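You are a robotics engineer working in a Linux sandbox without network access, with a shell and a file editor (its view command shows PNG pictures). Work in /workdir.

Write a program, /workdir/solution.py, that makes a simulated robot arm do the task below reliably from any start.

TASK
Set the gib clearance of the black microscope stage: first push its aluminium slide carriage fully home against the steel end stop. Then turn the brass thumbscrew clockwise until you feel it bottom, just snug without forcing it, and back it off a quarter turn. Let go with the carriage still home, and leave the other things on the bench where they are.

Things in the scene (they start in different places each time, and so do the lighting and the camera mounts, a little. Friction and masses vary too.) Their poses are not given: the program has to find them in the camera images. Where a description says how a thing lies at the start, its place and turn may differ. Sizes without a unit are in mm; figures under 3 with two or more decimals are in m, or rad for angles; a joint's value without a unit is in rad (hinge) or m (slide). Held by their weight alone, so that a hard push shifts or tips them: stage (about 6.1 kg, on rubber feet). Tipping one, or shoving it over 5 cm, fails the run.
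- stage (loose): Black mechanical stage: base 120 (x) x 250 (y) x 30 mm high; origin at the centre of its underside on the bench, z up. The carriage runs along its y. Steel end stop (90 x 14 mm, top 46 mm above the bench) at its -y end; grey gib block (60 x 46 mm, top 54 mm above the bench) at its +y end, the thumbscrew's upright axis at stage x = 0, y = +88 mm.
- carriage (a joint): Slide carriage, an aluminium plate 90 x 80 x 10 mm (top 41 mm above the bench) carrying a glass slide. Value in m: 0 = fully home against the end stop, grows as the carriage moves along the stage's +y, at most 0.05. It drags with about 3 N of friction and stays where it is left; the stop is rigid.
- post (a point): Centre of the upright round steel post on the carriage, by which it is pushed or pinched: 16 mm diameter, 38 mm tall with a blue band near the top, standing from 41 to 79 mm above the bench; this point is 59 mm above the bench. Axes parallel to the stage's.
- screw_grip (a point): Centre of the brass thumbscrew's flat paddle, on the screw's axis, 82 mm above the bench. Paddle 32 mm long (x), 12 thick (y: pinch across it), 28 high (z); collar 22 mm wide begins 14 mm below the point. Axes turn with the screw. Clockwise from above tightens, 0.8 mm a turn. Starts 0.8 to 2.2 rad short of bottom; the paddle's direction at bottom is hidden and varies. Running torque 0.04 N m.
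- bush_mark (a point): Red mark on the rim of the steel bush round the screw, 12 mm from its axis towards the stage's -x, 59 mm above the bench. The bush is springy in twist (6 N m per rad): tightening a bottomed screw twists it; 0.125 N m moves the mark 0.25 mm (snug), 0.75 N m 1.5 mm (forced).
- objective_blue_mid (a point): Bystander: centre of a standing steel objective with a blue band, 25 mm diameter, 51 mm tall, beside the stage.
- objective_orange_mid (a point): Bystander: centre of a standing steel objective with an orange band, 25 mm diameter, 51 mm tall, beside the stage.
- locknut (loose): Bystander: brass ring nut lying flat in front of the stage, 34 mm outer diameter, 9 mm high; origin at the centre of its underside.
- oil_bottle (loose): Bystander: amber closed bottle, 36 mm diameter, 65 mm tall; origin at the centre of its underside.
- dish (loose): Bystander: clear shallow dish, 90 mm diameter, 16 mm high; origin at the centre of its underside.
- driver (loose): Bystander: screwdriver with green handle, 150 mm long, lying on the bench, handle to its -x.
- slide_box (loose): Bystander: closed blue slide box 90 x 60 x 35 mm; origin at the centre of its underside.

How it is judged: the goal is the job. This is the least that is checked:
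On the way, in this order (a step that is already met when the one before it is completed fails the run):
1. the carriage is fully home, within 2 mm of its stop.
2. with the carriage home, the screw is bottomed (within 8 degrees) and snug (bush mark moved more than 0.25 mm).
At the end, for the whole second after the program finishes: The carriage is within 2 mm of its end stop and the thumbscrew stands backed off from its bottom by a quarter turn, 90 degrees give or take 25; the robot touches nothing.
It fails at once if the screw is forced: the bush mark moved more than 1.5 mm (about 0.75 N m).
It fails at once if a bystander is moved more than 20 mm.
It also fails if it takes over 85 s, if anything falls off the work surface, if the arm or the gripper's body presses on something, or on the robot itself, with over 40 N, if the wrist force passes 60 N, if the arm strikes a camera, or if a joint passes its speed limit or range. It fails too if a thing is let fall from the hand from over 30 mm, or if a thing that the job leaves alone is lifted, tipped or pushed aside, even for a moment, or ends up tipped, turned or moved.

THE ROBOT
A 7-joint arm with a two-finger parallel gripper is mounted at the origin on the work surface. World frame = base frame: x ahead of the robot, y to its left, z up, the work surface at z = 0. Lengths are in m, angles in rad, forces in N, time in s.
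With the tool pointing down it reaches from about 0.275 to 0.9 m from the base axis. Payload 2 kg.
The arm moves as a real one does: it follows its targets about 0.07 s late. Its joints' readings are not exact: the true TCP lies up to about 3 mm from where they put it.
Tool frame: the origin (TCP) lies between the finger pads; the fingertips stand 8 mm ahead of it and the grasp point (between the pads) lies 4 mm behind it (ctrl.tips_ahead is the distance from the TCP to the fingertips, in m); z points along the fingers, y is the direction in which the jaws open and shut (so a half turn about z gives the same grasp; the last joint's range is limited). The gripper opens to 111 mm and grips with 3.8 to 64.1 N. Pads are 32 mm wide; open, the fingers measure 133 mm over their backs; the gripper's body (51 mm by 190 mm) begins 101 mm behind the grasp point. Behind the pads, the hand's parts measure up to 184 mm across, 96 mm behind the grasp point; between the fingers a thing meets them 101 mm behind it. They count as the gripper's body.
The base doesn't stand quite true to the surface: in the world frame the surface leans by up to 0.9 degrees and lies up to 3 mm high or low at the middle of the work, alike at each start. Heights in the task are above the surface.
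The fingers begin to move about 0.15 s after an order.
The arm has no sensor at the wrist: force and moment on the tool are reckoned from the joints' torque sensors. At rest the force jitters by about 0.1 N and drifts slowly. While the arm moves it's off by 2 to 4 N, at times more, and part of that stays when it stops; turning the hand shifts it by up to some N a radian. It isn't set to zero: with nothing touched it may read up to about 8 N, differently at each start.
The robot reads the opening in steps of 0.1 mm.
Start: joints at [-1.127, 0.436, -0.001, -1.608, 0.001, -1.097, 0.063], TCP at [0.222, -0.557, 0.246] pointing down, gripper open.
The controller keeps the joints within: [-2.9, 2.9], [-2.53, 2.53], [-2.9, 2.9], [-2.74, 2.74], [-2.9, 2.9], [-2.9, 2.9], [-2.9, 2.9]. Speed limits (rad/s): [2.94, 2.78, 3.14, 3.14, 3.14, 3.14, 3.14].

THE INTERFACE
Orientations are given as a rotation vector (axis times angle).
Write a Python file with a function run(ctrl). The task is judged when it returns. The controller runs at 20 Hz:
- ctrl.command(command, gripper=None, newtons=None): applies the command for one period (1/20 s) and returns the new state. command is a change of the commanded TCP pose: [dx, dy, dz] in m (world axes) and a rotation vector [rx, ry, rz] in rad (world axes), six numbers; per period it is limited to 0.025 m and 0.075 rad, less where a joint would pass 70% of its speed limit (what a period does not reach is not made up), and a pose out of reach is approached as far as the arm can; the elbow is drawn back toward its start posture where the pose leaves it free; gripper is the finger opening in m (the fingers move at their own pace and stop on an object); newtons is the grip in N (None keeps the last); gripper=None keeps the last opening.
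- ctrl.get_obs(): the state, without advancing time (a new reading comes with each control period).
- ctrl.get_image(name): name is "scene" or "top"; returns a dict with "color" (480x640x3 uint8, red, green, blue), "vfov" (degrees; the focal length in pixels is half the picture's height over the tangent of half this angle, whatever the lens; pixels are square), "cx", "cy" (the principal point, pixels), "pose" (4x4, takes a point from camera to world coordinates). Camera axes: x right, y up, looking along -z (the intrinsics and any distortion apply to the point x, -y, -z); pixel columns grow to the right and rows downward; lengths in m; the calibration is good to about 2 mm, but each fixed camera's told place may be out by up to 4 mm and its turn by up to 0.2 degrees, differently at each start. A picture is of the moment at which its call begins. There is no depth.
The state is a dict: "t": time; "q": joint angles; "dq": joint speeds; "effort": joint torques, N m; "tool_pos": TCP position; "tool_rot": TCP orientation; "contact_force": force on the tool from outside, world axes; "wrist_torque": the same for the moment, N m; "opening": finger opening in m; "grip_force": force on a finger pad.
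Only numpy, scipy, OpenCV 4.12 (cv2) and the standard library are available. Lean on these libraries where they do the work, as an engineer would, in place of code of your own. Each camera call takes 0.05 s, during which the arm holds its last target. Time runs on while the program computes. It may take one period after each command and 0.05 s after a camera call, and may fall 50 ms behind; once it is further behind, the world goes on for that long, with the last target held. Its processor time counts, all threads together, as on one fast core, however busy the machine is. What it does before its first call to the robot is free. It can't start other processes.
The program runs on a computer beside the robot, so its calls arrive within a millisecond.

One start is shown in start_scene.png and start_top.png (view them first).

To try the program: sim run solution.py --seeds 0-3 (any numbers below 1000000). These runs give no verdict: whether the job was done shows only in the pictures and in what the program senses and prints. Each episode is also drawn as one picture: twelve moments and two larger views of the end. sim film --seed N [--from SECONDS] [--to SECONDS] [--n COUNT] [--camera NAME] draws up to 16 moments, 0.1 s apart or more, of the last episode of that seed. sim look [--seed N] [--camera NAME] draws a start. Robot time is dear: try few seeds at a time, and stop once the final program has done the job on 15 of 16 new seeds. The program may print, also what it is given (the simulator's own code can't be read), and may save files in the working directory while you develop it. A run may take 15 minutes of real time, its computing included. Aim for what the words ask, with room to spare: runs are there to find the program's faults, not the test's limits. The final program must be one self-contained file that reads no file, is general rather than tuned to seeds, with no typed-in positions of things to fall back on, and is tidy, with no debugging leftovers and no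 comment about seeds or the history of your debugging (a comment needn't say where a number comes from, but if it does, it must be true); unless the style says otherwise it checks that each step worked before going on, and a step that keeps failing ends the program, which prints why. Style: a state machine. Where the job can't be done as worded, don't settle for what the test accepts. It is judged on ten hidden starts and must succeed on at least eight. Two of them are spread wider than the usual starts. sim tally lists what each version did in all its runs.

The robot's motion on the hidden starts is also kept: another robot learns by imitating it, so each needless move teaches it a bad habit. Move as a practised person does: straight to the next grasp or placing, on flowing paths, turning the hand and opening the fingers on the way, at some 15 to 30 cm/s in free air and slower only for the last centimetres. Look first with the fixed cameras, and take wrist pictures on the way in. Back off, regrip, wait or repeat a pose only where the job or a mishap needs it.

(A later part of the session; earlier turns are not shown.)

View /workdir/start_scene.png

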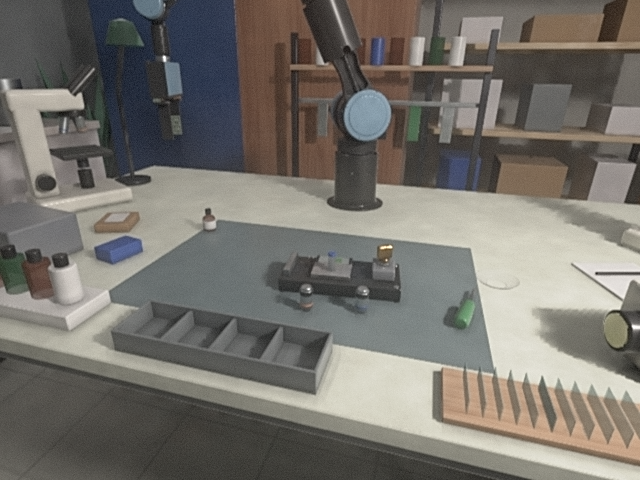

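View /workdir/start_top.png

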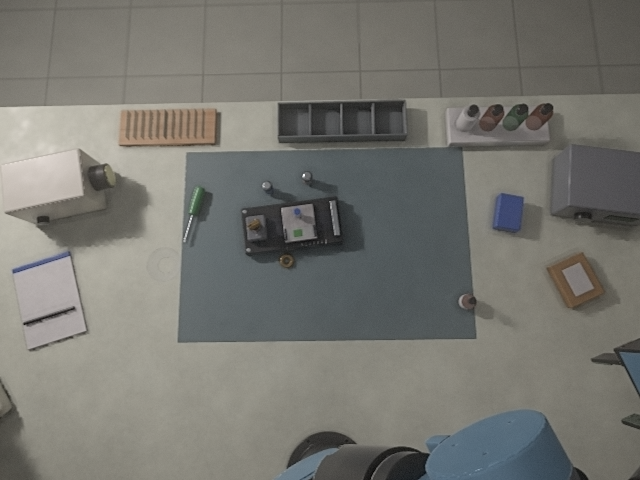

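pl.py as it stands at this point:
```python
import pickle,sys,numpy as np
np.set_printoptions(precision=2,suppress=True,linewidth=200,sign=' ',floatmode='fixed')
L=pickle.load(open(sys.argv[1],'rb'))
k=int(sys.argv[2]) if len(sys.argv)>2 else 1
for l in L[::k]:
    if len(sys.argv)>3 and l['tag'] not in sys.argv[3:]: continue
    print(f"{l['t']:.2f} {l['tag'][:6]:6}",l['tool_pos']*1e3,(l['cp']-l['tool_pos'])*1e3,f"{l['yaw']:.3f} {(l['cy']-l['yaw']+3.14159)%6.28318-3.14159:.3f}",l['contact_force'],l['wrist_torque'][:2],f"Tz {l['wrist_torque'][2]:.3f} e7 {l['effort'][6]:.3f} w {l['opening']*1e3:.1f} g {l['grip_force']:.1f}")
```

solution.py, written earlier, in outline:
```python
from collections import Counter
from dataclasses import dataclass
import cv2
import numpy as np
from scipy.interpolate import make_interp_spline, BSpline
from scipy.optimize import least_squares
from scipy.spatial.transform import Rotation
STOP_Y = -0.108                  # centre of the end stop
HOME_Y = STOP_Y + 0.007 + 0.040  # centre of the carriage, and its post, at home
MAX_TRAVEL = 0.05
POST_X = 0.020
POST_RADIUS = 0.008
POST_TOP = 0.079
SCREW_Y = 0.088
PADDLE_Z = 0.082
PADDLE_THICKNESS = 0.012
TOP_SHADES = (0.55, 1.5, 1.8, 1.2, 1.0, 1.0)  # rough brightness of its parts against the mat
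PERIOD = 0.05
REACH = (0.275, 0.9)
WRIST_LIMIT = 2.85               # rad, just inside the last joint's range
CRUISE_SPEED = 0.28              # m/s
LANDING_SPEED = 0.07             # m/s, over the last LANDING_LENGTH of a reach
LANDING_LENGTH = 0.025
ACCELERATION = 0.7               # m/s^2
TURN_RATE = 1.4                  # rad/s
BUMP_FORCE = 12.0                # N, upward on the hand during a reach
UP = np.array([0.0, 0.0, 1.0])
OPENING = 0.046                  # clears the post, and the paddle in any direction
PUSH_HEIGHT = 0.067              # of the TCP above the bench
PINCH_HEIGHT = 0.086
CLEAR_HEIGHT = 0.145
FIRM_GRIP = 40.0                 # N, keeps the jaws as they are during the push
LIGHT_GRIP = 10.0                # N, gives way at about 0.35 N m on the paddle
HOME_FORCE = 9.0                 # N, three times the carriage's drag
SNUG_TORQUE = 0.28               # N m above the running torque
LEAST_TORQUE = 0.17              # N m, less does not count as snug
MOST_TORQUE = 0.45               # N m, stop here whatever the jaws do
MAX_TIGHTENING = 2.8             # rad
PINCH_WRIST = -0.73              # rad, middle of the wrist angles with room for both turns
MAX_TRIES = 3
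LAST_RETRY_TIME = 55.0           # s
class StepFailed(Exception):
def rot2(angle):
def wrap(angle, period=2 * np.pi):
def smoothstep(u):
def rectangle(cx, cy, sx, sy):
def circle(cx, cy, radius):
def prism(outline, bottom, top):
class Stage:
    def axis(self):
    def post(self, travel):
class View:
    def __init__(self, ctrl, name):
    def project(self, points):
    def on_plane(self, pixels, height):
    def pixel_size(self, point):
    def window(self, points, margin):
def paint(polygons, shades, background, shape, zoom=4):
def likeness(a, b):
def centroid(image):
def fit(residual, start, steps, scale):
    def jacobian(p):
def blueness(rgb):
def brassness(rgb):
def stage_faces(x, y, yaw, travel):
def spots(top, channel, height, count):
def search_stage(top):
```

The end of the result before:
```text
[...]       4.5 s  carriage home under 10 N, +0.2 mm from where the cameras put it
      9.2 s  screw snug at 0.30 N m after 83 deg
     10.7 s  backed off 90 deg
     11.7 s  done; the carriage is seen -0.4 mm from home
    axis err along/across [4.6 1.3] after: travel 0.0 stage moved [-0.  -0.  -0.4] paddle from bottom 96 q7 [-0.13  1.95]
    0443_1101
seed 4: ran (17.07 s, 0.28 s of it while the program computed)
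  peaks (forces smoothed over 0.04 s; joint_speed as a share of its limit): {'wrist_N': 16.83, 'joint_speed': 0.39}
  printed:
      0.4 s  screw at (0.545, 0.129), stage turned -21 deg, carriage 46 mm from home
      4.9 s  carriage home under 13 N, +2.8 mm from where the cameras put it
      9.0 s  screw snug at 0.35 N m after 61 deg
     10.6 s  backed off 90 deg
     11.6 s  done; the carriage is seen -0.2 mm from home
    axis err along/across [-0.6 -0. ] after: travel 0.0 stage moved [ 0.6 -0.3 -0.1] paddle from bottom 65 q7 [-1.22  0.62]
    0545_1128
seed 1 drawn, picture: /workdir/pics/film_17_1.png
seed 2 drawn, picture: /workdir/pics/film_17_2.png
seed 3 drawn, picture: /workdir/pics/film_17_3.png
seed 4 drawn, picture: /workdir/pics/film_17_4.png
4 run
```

```bash
cd /workdir; python3 pl.py logs/0545_1128.pkl 1 pinch tighten back_off let_go | cut -c1-200 | head -100; cat > pv.py <<'E'
import pickle,glob,sys
from solution import *
class F:
    def __init__(s,l): s.l=list(l)
    def get_image(s,n): return s.l.pop(0)[1]
rows=[]
for f in sorted(glob.glob('logs/im_*.pk')):
    d=pickle.load(open(f,'rb')); c=F(d['ims'][-4:]); V=[View(c,''),View(c,'')]
    s=measure_stage(*V); cen=s.screw+PADDLE_Z*UP; row=[]
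    x,y,yaw,tr=fit_stage(V[0],search_stage(V[0])); c0=np.r_[[x, y] + rot2(yaw) @ [0, SCREW_Y], PADDLE_Z]
    a,px,m=fit_paddle(V,c0)
    for v,p in zip(V,px):
        w,co=v.window([c0],16); w=cv2.resize(w[...,::-1]*1.3,None,fx=10,fy=10,interpolation=cv2.INTER_CUBIC).clip(0,255).astype(np.uint8)
        w2=w.copy()
        for ang,col in((a,(0,0,255)),(d['by']+np.pi/2,(0,255,0))):
            q=v.project(prism(rectangle(0,0,.032,.012)@rot2(ang).T+c0[:2],.068,.096)[4:])+p-v.project(c0)
            cv2.polylines(w2,[((q-co+.5)*10).astype(np.int32)],True,col,1)
        row+=[w[:320,:320],w2[:320,:320]]
    rows.append(np.hstack(row))
cv2.imwrite('pics/p.png',np.vstack(rows))
E
python3 pv.py
```

View /workdir/pics/p.png

```text
6.99 pinch  [ 545.02  128.50   86.63] [ 0.48  0.45  0.24] 0.802 -0.000 [ 3.84 -1.09 -1.24] [-0.13 -0.57] Tz 0.208 e7 0.124 w 46.0 g 0.0
7.04 pinch  [ 544.20  128.40   85.60] [ 1.29  0.55  1.27] 0.803 -0.000 [ 2.80 -0.92 -1.00] [-0.10 -0.42] Tz 0.183 e7 0.087 w 46.0 g 0.0
7.09 pinch  [ 543.96  128.40   85.63] [ 1.53  0.54  1.24] 0.803 -0.000 [ 2.90 -1.08 -0.62] [-0.13 -0.47] Tz 0.193 e7 0.096 w 46.0 g 0.0
7.14 pinch  [ 544.30  128.50   86.03] [ 1.20  0.45  0.84] 0.803 -0.000 [ 3.30 -0.95 -0.70] [-0.10 -0.50] Tz 0.197 e7 0.107 w 39.6 g 0.0
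7.19 pinch  [ 544.78  128.60   86.48] [ 0.71  0.35  0.39] 0.802 -0.000 [ 3.45 -0.95 -0.78] [-0.08 -0.53] Tz 0.195 e7 0.113 w 28.1 g 0.0
7.24 pinch  [ 545.44  127.63   87.03] [ 0.05  1.32 -0.16] 0.803 -0.001 [  5.93 -14.87   0.61] [-3.37 -1.01] Tz 0.187 e7 0.088 w 14.6 g 5.9
7.29 pinch  [ 545.41  126.41   87.17] [ 0.06  2.15 -0.30] 0.802 0.000 [ 5.49 -2.84 -8.27] [-0.28 -0.97] Tz 0.241 e7 0.147 w 12.0 g 10.0
7.34 tighte [ 545.37  126.51   87.13] [ 0.09  1.40 -0.26] 0.799 -0.009 [ 5.83 -4.38 -7.35] [-0.84 -1.04] Tz 0.219 e7 0.239 w 12.0 g 10.0
7.39 tighte [ 545.32  126.51   87.14] [ 0.11  0.98 -0.27] 0.789 -0.024 [ 5.65 -3.22 -8.23] [-0.54 -1.01] Tz 0.236 e7 0.362 w 12.0 g 10.0
7.44 tighte [ 545.23  126.56   87.13] [ 0.17  0.64 -0.26] 0.766 -0.039 [ 4.34 -1.89 -8.41] [-0.17 -0.75] Tz 0.220 e7 0.359 w 12.0 g 10.0
7.49 tighte [ 545.08  126.66   87.10] [ 0.27  0.34 -0.23] 0.731 -0.054 [ 2.88 -0.14 -7.87] [ 0.30 -0.45] Tz 0.213 e7 0.356 w 12.0 g 10.0
7.54 tighte [ 544.90  126.87   87.07] [ 0.37  0.03 -0.20] 0.686 -0.058 [ 1.78  1.12 -6.80] [ 0.61 -0.17] Tz 0.219 e7 0.347 w 12.0 g 10.0
7.59 tighte [ 544.69  127.15   87.03] [ 0.46 -0.26 -0.16] 0.637 -0.060 [ 0.02  1.58 -5.38] [ 0.74  0.12] Tz 0.188 e7 0.313 w 12.0 g 10.0
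7.64 tighte [ 544.48  127.52   86.99] [ 0.53 -0.55 -0.12] 0.588 -0.061 [-0.50  1.81 -4.28] [ 0.72  0.27] Tz 0.188 e7 0.320 w 12.0 g 10.0
7.69 tighte [ 544.25  127.92   86.98] [ 0.61 -0.78 -0.11] 0.539 -0.062 [-0.41  1.04 -4.51] [ 0.64  0.23] Tz 0.200 e7 0.319 w 12.0 g 10.0
7.74 tighte [ 544.04  128.32   86.98] [ 0.63 -0.95 -0.11] 0.490 -0.062 [-0.02  1.39 -4.77] [ 0.70  0.16] Tz 0.217 e7 0.331 w 12.0 g 10.0
7.79 tighte [ 543.85  128.72   86.97] [ 0.64 -1.07 -0.10] 0.440 -0.063 [ 0.61  1.63 -5.20] [ 0.76  0.06] Tz 0.248 e7 0.357 w 12.0 g 10.0
7.84 tighte [ 543.67  129.13   86.96] [ 0.63 -1.15 -0.09] 0.390 -0.061 [ 0.78  1.82 -5.01] [ 0.79  0.03] Tz 0.247 e7 0.364 w 12.0 g 10.0
7.89 tighte [ 543.52  129.53   86.94] [ 0.59 -1.21 -0.07] 0.343 -0.056 [ 0.93  1.93 -5.19] [ 0.78 -0.01] Tz 0.251 e7 0.355 w 12.0 g 10.0
7.94 tighte [ 543.38  129.93   86.93] [ 0.54 -1.25 -0.06] 0.300 -0.051 [ 0.12  2.12 -4.39] [ 0.76  0.10] Tz 0.195 e7 0.298 w 12.0 g 10.0
7.99 tighte [ 543.27  130.32   86.92] [ 0.49 -1.26 -0.05] 0.260 -0.046 [ 0.42  1.95 -4.63] [ 0.70  0.02] Tz 0.179 e7 0.289 w 12.0 g 10.0
8.04 tighte [ 543.18  130.66   86.92] [ 0.44 -1.22 -0.05] 0.225 -0.042 [ 0.53  1.47 -5.21] [ 0.62 -0.02] Tz 0.174 e7 0.267 w 12.0 g 10.0
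8.09 tighte [ 543.11  130.97   86.91] [ 0.38 -1.17 -0.05] 0.193 -0.038 [ 0.30  0.69 -5.47] [ 0.47 -0.01] Tz 0.169 e7 0.264 w 12.0 g 10.0
8.14 tighte [ 543.05  131.25   86.91] [ 0.32 -1.10 -0.05] 0.164 -0.034 [ 0.66  0.18 -5.85] [ 0.38 -0.09] Tz 0.172 e7 0.272 w 12.0 g 10.0
8.19 tighte [ 543.00  131.51   86.91] [ 0.27 -1.03 -0.04] 0.137 -0.033 [ 1.06  0.34 -6.14] [ 0.37 -0.17] Tz 0.173 e7 0.272 w 12.0 g 10.0
8.24 tighte [ 542.97  131.75   86.92] [ 0.23 -0.96 -0.05] 0.112 -0.032 [ 1.32  0.49 -6.38] [ 0.35 -0.21] Tz 0.156 e7 0.256 w 12.0 g 10.0
8.29 tighte [ 542.94  131.98   86.92] [ 0.19 -0.91 -0.05] 0.087 -0.032 [ 0.87  0.09 -6.35] [ 0.28 -0.16] Tz 0.147 e7 0.253 w 12.0 g 10.0
8.34 tighte [ 542.92  132.21   86.92] [ 0.15 -0.86 -0.05] 0.061 -0.032 [ 0.52  0.20 -6.59] [ 0.30 -0.11] Tz 0.126 e7 0.232 w 12.0 g 10.0
8.39 tighte [ 542.90  132.45   86.91] [ 0.12 -0.84 -0.04] 0.036 -0.032 [ 0.92  0.18 -6.77] [ 0.26 -0.17] Tz 0.147 e7 0.253 w 12.0 g 10.0
8.44 tighte [ 542.90  132.67   86.91] [ 0.09 -0.81 -0.04] 0.011 -0.032 [ 0.54  0.32 -7.09] [ 0.30 -0.14] Tz 0.128 e7 0.228 w 12.0 g 10.0
8.49 tighte [ 542.89  132.91   86.90] [ 0.07 -0.81 -0.03] -0.014 -0.032 [ 0.50  0.07 -7.09] [ 0.25 -0.14] Tz 0.134 e7 0.233 w 12.0 g 10.0
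8.54 tighte [ 542.90  133.14   86.90] [ 0.05 -0.79 -0.03] -0.039 -0.032 [ 0.90 -0.34 -7.45] [ 0.19 -0.23] Tz 0.155 e7 0.261 w 12.0 g 10.0
8.59 tighte [ 542.90  133.37   86.89] [ 0.02 -0.79 -0.02] -0.064 -0.032 [ 0.68 -1.16 -7.75] [ 0.07 -0.19] Tz 0.174 e7 0.281 w 12.0 g 10.0
8.64 tighte [ 542.92  133.60   86.89] [ 0.00 -0.78 -0.02] -0.089 -0.032 [ 0.97 -1.89 -7.44] [-0.04 -0.20] Tz 0.212 e7 0.317 w 12.0 g 10.0
8.69 tighte [ 542.94  133.83   86.89] [-0.02 -0.77 -0.02] -0.114 -0.032 [ 1.05 -1.74 -7.56] [-0.04 -0.23] Tz 0.218 e7 0.321 w 12.0 g 10.0
8.74 tighte [ 542.96  134.06   86.88] [-0.04 -0.77 -0.01] -0.139 -0.032 [ 0.37 -1.96 -8.20] [-0.07 -0.16] Tz 0.220 e7 0.316 w 12.0 g 10.0
8.79 tighte [ 543.00  134.24   86.89] [-0.07 -0.73 -0.02] -0.163 -0.032 [ 0.15 -2.09 -7.64] [-0.12 -0.12] Tz 0.303 e7 0.408 w 12.0 g 10.0
8.84 tighte [ 543.04  134.43   86.89] [-0.08 -0.70 -0.02] -0.188 -0.033 [ 0.03 -3.12 -7.81] [-0.32 -0.12] Tz 0.423 e7 0.529 w 12.0 g 10.0
8.89 tighte [ 543.06  134.61   86.89] [-0.08 -0.67 -0.02] -0.212 -0.033 [ 0.26 -2.68 -6.94] [-0.31 -0.12] Tz 0.452 e7 0.560 w 12.1 g 9.9
8.94 tighte [ 543.03  134.75   86.90] [-0.02 -0.60 -0.03] -0.237 -0.033 [-0.38 -3.18 -6.67] [-0.41  0.02] Tz 0.499 e7 0.605 w 12.3 g 10.3
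8.99 tighte [ 542.97  134.85   86.90] [ 0.04 -0.53 -0.03] -0.258 -0.013 [-0.70 -2.62 -6.23] [-0.30  0.05] Tz 0.462 e7 0.538 w 12.6 g 10.3
9.04 tighte [ 542.95  134.95   86.86] [ 0.05 -0.47  0.01] -0.266 -0.005 [-0.65 -3.36 -4.45] [-0.43  0.03] Tz 0.494 e7 0.574 w 12.7 g 10.3
9.09 back_o [ 542.96  135.00   86.83] [ 0.03 -0.38  0.04] -0.267 0.011 [-0.76 -3.65 -3.39] [-0.53  0.07] Tz 0.471 e7 0.342 w 12.7 g 10.3
9.14 back_o [ 543.03  134.94   86.74] [-0.06 -0.21  0.13] -0.255 0.029 [-1.93 -3.59  1.26] [-0.52  0.39] Tz 0.413 e7 0.293 w 12.6 g 10.2
9.19 back_o [ 543.02  134.89   86.68] [-0.02 -0.09  0.19] -0.227 0.047 [-3.07 -4.53  4.69] [-0.82  0.58] Tz 0.306 e7 0.169 w 12.4 g 10.1
9.24 back_o [ 542.89  134.68   86.69] [ 0.11  0.14  0.18] -0.186 0.066 [-1.27 -5.67  4.34] [-1.09  0.25] Tz 0.211 e7 0.059 w 12.2 g 9.9
9.29 back_o [ 542.72  134.36   86.73] [ 0.25  0.43  0.14] -0.131 0.081 [-1.94 -7.27  3.08] [-1.42  0.30] Tz 0.072 e7 -0.065 w 12.0 g 10.0
9.34 back_o [ 542.63  133.84   86.77] [ 0.27  0.81  0.10] -0.066 0.086 [-1.36 -8.60  2.03] [-1.75  0.19] Tz -0.000 e7 -0.141 w 12.0 g 10.0
9.39 back_o [ 542.57  133.22   86.82] [ 0.24  1.19  0.05] 0.002 0.088 [-0.24 -8.35  0.14] [-1.77 -0.02] Tz -0.036 e7 -0.174 w 12.0 g 10.0
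9.44 back_o [ 542.56  132.57   86.86] [ 0.18  1.48  0.01] 0.071 0.089 [ 0.46 -8.55 -0.35] [-1.84 -0.10] Tz -0.032 e7 -0.167 w 12.0 g 10.0
9.49 back_o [ 542.60  131.91   86.89] [ 0.08  1.70 -0.02] 0.140 0.090 [ 1.02 -8.43 -1.17] [-1.80 -0.25] Tz -0.021 e7 -0.163 w 12.0 g 10.0
9.54 back_o [ 542.69  131.26   86.91] [-0.03  1.84 -0.04] 0.209 0.090 [ 1.26 -8.46 -1.61] [-1.78 -0.35] Tz -0.037 e7 -0.166 w 12.0 g 10.0
9.59 back_o [ 542.82  130.62   86.93] [-0.15  1.93 -0.06] 0.279 0.090 [ 1.98 -9.00 -1.69] [-1.86 -0.49] Tz -0.006 e7 -0.142 w 12.0 g 10.0
9.64 back_o [ 542.99  129.99   86.94] [-0.27  1.97 -0.08] 0.349 0.090 [ 4.28 -8.77 -1.97] [-1.84 -0.86] Tz 0.064 e7 -0.070 w 12.0 g 10.0
9.69 back_o [ 543.20  129.38   86.97] [-0.40  2.00 -0.10] 0.419 0.090 [ 3.98 -8.33 -2.53] [-1.75 -0.83] Tz 0.003 e7 -0.132 w 12.0 g 10.0
9.74 back_o [ 543.44  128.77   86.98] [-0.52  2.00 -0.12] 0.489 0.091 [ 4.05 -8.88 -3.34] [-1.78 -0.89] Tz 0.015 e7 -0.118 w 12.0 g 10.0
9.79 back_o [ 543.73  128.19   87.01] [-0.66  1.98 -0.14] 0.559 0.091 [ 5.12 -8.51 -3.50] [-1.73 -1.07] Tz 0.034 e7 -0.093 w 12.0 g 10.0
9.84 back_o [ 544.07  127.63   87.03] [-0.79  1.95 -0.16] 0.629 0.091 [ 5.70 -7.60 -3.40] [-1.61 -1.18] Tz 0.040 e7 -0.102 w 12.0 g 10.0
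9.89 back_o [ 544.43  127.09   87.06] [-0.92  1.91 -0.19] 0.699 0.091 [ 5.31 -7.66 -3.39] [-1.60 -1.15] Tz 0.000 e7 -0.131 w 12.0 g 10.0
9.94 back_o [ 544.83  126.58   87.07] [-1.05  1.85 -0.20] 0.769 0.091 [ 6.05 -6.49 -3.58] [-1.42 -1.26] Tz 0.004 e7 -0.129 w 12.0 g 10.0
9.99 back_o [ 545.27  126.10   87.09] [-1.17  1.77 -0.22] 0.839 0.091 [ 6.81 -6.37 -4.25] [-1.35 -1.41] Tz 0.041 e7 -0.099 w 12.0 g 10.0
10.04 back_o [ 545.74  125.64   87.11] [-1.29  1.70 -0.24] 0.909 0.091 [ 5.92 -5.34 -5.03] [-1.14 -1.31] Tz -0.025 e7 -0.155 w 12.0 g 10.0
10.09 back_o [ 546.24  125.23   87.13] [-1.40  1.60 -0.26] 0.979 0.091 [ 6.65 -5.13 -4.61] [-1.10 -1.39] Tz 0.009 e7 -0.118 w 12.0 g 10.0
10.14 back_o [ 546.78  124.86   87.14] [-1.52  1.49 -0.27] 1.049 0.091 [ 6.38 -4.86 -3.56] [-1.11 -1.30] Tz 0.006 e7 -0.132 w 12.0 g 10.0
10.19 back_o [ 547.35  124.51   87.14] [-1.63  1.39 -0.27] 1.118 0.088 [ 5.94 -3.76 -3.07] [-0.92 -1.22] Tz 0.021 e7 -0.105 w 12.0 g 10.0
10.24 back_o [ 547.89  124.22   87.15] [-1.69  1.27 -0.28] 1.184 0.080 [ 6.32 -3.46 -3.88] [-0.81 -1.25] Tz 0.046 e7 -0.075 w 12.0 g 10.0
10.29 back_o [ 548.41  123.97   87.17] [-1.70  1.14 -0.30] 1.244 0.071 [ 5.47 -3.29 -3.06] [-0.76 -1.14] Tz 0.022 e7 -0.090 w 12.0 g 10.0
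10.34 back_o [ 548.90  123.75   87.18] [-1.67  1.01 -0.31] 1.295 0.061 [ 5.19 -2.34 -3.03] [-0.49 -1.03] Tz 0.035 e7 -0.069 w 12.0 g 10.0
10.39 back_o [ 549.31  123.58   87.16] [-1.59  0.88 -0.30] 1.339 0.051 [ 4.71 -1.67 -2.69] [-0.30 -0.87] Tz 0.042 e7 -0.053 w 12.0 g 10.0
10.44 back_o [ 549.66  123.46   87.17] [-1.46  0.74 -0.30] 1.375 0.041 [ 3.89 -0.64 -2.33] [-0.08 -0.72] Tz 0.037 e7 -0.054 w 12.0 g 10.0
10.49 back_o [ 549.89  123.38   87.19] [-1.25  0.60 -0.32] 1.402 0.029 [ 4.54  0.10 -2.26] [ 0.06 -0.85] Tz 0.066 e7 -0.029 w 12.0 g 10.0
10.54 back_o [ 550.07  123.34   87.26] [-1.06  0.46 -0.39] 1.420 0.012 [ 4.13  1.00 -5.53] [ 0.18 -0.75] Tz 0.081 e7 0.006 w 12.0 g 10.0
10.59 back_o [ 550.12  123.33   87.32] [-0.79  0.33 -0.45] 1.428 0.004 [ 4.81  1.38 -8.46] [ 0.26 -0.93] Tz 0.089 e7 0.001 w 12.0 g 10.0
10.64 let_go [ 550.17  123.28   87.30] [-0.84  0.38 -0.43] 1.430 0.003 [ 4.62  2.12 -7.62] [ 0.48 -0.85] Tz 0.087 e7 -0.001 w 12.0 g 10.0
10.69 let_go [ 550.16  123.22   87.25] [-0.83  0.44 -0.38] 1.430 0.002 [ 4.47  2.17 -5.71] [ 0.48 -0.83] Tz 0.102 e7 -0.002 w 12.0 g 10.0
10.74 let_go [ 550.16  123.29   87.24] [-0.82  0.37 -0.38] 1.431 0.001 [ 4.68  1.28 -5.20] [ 0.26 -0.89] Tz 0.085 e7 -0.012 w 12.0 g 10.0
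10.79 let_go [ 549.54  123.29   87.28] [-0.21  0.37 -0.41] 1.432 0.000 [ 1.95  2.22 -0.92] [ 0.38 -0.27] Tz 0.163 e7 0.074 w 18.3 g 0.0
10.84 let_go [ 548.97  123.70   87.24] [ 0.36 -0.04 -0.38] 1.432 -0.000 [ 1.95  2.08 -0.49] [ 0.36 -0.28] Tz 0.160 e7 0.076 w 29.9 g 0.0
10.89 let_go [ 548.79  124.02   87.24] [ 0.54 -0.36 -0.37] 1.433 -0.001 [ 2.09  2.54 -0.34] [ 0.42 -0.30] Tz 0.173 e7 0.089 w 40.1 g 0.0
10.94 let_go [ 548.75  124.13   87.25] [ 0.58 -0.47  0.44] 1.433 -0.001 [ 2.11  2.54 -0.70] [ 0.41 -0.30] Tz 0.185 e7 0.088 w 43.9 g 0.0
10.99 let_go [ 548.84  124.17   87.56] [ 0.50 -0.51  2.59] 1.433 -0.001 [ 2.29  2.63 -0.61] [ 0.41 -0.33] Tz 0.184 e7 0.084 w 45.3 g 0.0
11.04 let_go [ 548.42  123.99   88.51] [ 0.91 -0.34  5.74] 1.433 -0.001 [ 2.55  2.50 -1.37] [ 0.40 -0.39] Tz 0.202 e7 0.103 w 45.8 g 0.0
11.09 let_go [ 547.79  123.75   91.05] [ 1.55 -0.09  8.93] 1.433 -0.001 [ 2.60  2.39 -1.94] [ 0.42 -0.36] Tz 0.204 e7 0.106 w 45.9 g 0.0
11.14 let_go [ 547.47  123.59   95.81] [  1.86   0.07  11.55] 1.433 -0.001 [ 2.27  2.19 -1.98] [ 0.39 -0.32] Tz 0.176 e7 0.087 w 46.0 g 0.0
11.19 let_go [ 547.58  123.54  102.90] [  1.75   0.12  13.47] 1.433 -0.000 [ 2.57  2.28 -2.26] [ 0.41 -0.37] Tz 0.203 e7 0.111 w 46.0 g 0.0
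11.24 let_go [ 547.98  123.54  111.96] [  1.35   0.12  13.43] 1.432 -0.000 [ 1.73  2.43 -1.65] [ 0.43 -0.27] Tz 0.157 e7 0.074 w 46.0 g 0.0
11.29 let_go [ 548.64  123.61  121.95] [  0.69   0.05  10.81] 1.432 -0.000 [ 2.41  2.37 -1.21] [ 0.43 -0.33] Tz 0.184 e7 0.099 w 46.0 g 0.0
11.34 let_go [ 549.59  123.73  131.39] [-0.25 -0.07  7.11] 1.432 0.000 [ 2.58  2.20  0.12] [ 0.36 -0.39] Tz 0.203 e7 0.105 w 46.0 g 0.0
11.39 let_go [ 550.41  123.83  139.05] [-1.07 -0.17  3.55] 1.432 0.000 [ 2.23  3.10  0.23] [ 0.51 -0.32] Tz 0.193 e7 0.100 w 46.0 g 0.0
11.44 let_go [ 550.78  123.82  144.33] [-1.45 -0.16  0.72] 1.432 0.000 [ 2.57  2.92  0.13] [ 0.49 -0.36] Tz 0.219 e7 0.104 w 46.0 g 0.0
11.49 let_go [ 550.71  123.76  147.18] [-1.38 -0.10 -1.31] 1.432 0.000 [ 2.75  2.65 -0.17] [ 0.48 -0.36] Tz 0.212 e7 0.114 w 46.0 g 0.0
```

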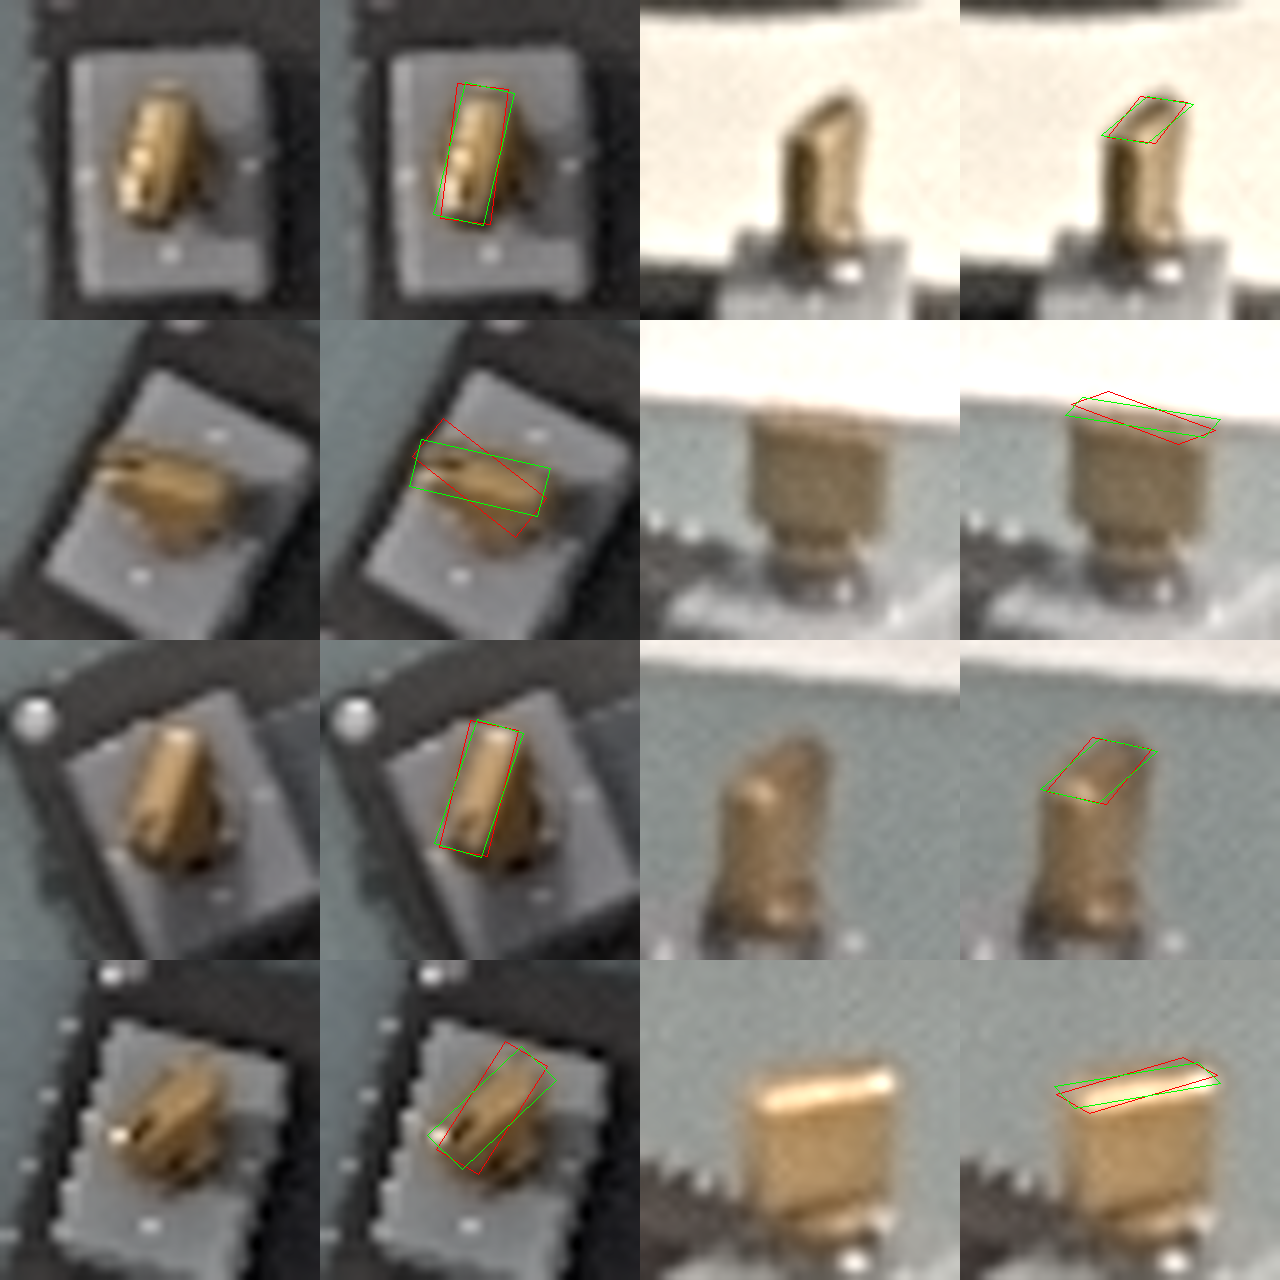

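```bash
cd /workdir; cat > an.py <<'E'
import pickle,glob,sys
import solution as S
from solution import *
np.set_printoptions(precision=1,suppress=True,linewidth=200,floatmode='fixed',sign=' ')
class F:
    def __init__(s,l): s.l=list(l)
    def get_image(s,n): return s.l.pop(0)[1]
for f in sorted(glob.glob('logs/im_*.pk')):
    d=pickle.load(open(f,'rb')); L=pickle.load(open(f.replace('im_','')+'l','rb'))
    b=[l for l in L if l['tag'] in('tighten','back_off')]
    A=np.vstack([np.c_[np.eye(2),rot2(l['yaw'])] for l in b]); y=np.concatenate([l['tool_pos'][:2] for l in b])
    x=np.linalg.lstsq(A,y,rcond=None)[0]
    c=F(d['ims'][:4]); V=[View(c,''),View(c,'')]; s=measure_stage(*V)
    p=fit_stage(V[0],search_stage(V[0])); g=p[:2]+rot2(p[2])@[0,SCREW_Y]
    pu=[l for l in L if l['tag']=='push_home'][-1]
    miss=(pu['tool_pos']-s.post(0))@s.axis+OPENING/2-POST_RADIUS
    print(f[8:],'true-fused',(x[:2]-s.screw[:2])*1e3,'true-top',(x[:2]-g)*1e3,'dz %.1f'%(s.screw[2]*1e3),'tool off',x[2:]*1e3,'rms %.2f'%(1e3*np.std(A@x-y)),'along %.1f push %.1f'%(1e3*(x[:2]-s.screw[:2])@s.axis[:2],miss*1e3))
E
python3 an.py
```

```text
0443_1101.pk true-fused [ 1.8  3.6] true-top [ 1.6  5.1] dz 0.0 tool off [-1.5 -0.3] rms 0.12 along 3.5 push 0.2
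0545_1128.pk true-fused [ 6.3  3.4] true-top [ 5.4  4.4] dz 0.9 tool off [-9.0  0.4] rms 0.20 along 5.5 push 2.8
0599_1213.pk true-fused [ 2.7 -0.1] true-top [ 4.3 -3.5] dz -1.6 tool off [-3.1 -0.3] rms 0.08 along -1.1 push -4.2
0654_1019.pk true-fused [-2.9  0.9] true-top [-2.5  2.5] dz -0.8 tool off [ 2.7 -0.3] rms 0.12 along -0.1 push -3.4
```

```bash
cd /workdir; cat > tp.py <<'E'
import pickle,glob,sys,itertools
from solution import *
np.set_printoptions(precision=0,suppress=True,linewidth=200,floatmode='fixed',sign=' ')
class F:
    def __init__(s,l): s.l=list(l)
    def get_image(s,n): return s.l.pop(0)[1]
D=[]
for f in sorted(glob.glob('logs/im_*.pk')):
    d=pickle.load(open(f,'rb')); c=F(d['ims'][-4:]); V=[View(c,''),View(c,'')]
    p=fit_stage(V[0],search_stage(V[0])); D.append((V,np.r_[p[:2]+rot2(p[2])@[0,SCREW_Y],PADDLE_Z],d['by']+np.pi/2))
def fp(views, centre,L,W,cr,cz,ch):
    windows = [v.window([centre], 0.032 / v.pixel_size(centre)) for v in views]
    masks = [brassness(rgb) for rgb, _ in windows]
    collar = prism(circle(*centre[:2], cr), cz, 0.068)
    out=np.r_[rectangle(0,0,L,W-2*ch),rectangle(0,0,L-2*ch,W)]
    def drawings(p):
        paddle = prism(out @ rot2(p[0]).T + centre[:2], 0.069, 0.095)
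        return [paint([v.project(s) - corner + shift for s in (collar, paddle)], [1, 1], 0.0, m.shape)
                for v, (_, corner), m, shift in zip(views, windows, masks, p[1:].reshape(-1, 2))]
    def residual(p):
        return np.concatenate([(d - m).ravel() for d, m in zip(drawings(p), masks)])
    unshifted = drawings(np.zeros(1 + 2 * len(views)))
    shifts = np.ravel([centroid(m * (m > 0.5)) - centroid(d) for d, m in zip(unshifted, masks)])
    starts = [np.r_[a, shifts] for a in np.radians(np.arange(0, 180, 10))]
    p = min(starts, key=lambda s: np.sum(residual(s) ** 2))
    p = fit(residual, p, np.array([0.08] + [0.4] * len(shifts)), 0.3)
    return p[0],np.sum(residual(p)**2)
res=[]
for g in itertools.product((.028,.030,.032),(.011,.013),(.007,.009,.011),(.062,.065),(.002,.004)):
    r=[fp(V,c,*g) for V,c,t in D]; e=np.degrees([wrap(a[0]-d[2],np.pi) for a,d in zip(r,D)])
    e1=np.degrees([wrap(fp(V[:1],c,*g)[0]-t,np.pi) for V,c,t in D])
    res.append((np.mean([a[1] for a in r]),np.sqrt(np.mean(e**2)),g,e,e1))
for k in (0,1):
  for r in sorted(res,key=lambda r:r[k])[:8]: print('%.1f %.1f'%r[:2],*r[2:])
  print()
E
OMP_NUM_THREADS=1 python3 tp.py
```

```text
7.9 3.3 (0.028, 0.013, 0.011, 0.065, 0.004) [ 5. -1.  2. -3.] [-2.  2.  2. -3.]
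8.0 3.3 (0.028, 0.013, 0.009, 0.062, 0.004) [ 5. -3.  3. -3.] [-2.  4.  3. -3.]
8.0 3.3 (0.028, 0.011, 0.011, 0.065, 0.002) [ 3. -6.  1. -0.] [-1.  1.  3. -1.]
8.2 7.1 (0.028, 0.013, 0.011, 0.065, 0.002) [  7. -11.   6.   4.] [-1. -2.  6.  0.]
8.2 7.3 (0.03, 0.013, 0.011, 0.065, 0.004) [  6. -12.   4.   2.] [-2.  0.  3. -1.]
8.5 6.8 (0.028, 0.013, 0.009, 0.062, 0.002) [  7. -10.   6.   2.] [ 1. -2.  7.  1.]
8.5 5.4 (0.03, 0.011, 0.011, 0.065, 0.004) [  1. -11.  -1.  -1.] [-1.  3.  1. -3.]
8.6 7.1 (0.03, 0.013, 0.009, 0.062, 0.004) [  5. -12.   5.   2.] [-2.  1.  5. -0.]

15.2 2.0 (0.028, 0.011, 0.007, 0.065, 0.002) [ 3. -3.  1. -0.] [ 1. -1.  6.  1.]
10.5 2.2 (0.028, 0.011, 0.009, 0.065, 0.002) [ 3. -3.  2. -1.] [-0.  0.  5. -2.]
12.1 2.3 (0.028, 0.011, 0.007, 0.062, 0.002) [ 3. -3.  1.  2.] [ 0.  1.  5. -0.]
9.0 2.3 (0.028, 0.011, 0.009, 0.062, 0.002) [ 3. -3.  1. -2.] [-1.  1.  4. -3.]
9.4 2.6 (0.028, 0.011, 0.011, 0.062, 0.002) [ 3. -4.  1. -2.] [-1.  1.  2. -3.]
7.9 3.3 (0.028, 0.013, 0.011, 0.065, 0.004) [ 5. -1.  2. -3.] [-2.  2.  2. -3.]
8.0 3.3 (0.028, 0.011, 0.011, 0.065, 0.002) [ 3. -6.  1. -0.] [-1.  1.  3. -1.]
8.0 3.3 (0.028, 0.013, 0.009, 0.062, 0.004) [ 5. -3.  3. -3.] [-2.  4.  3. -3.]
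```

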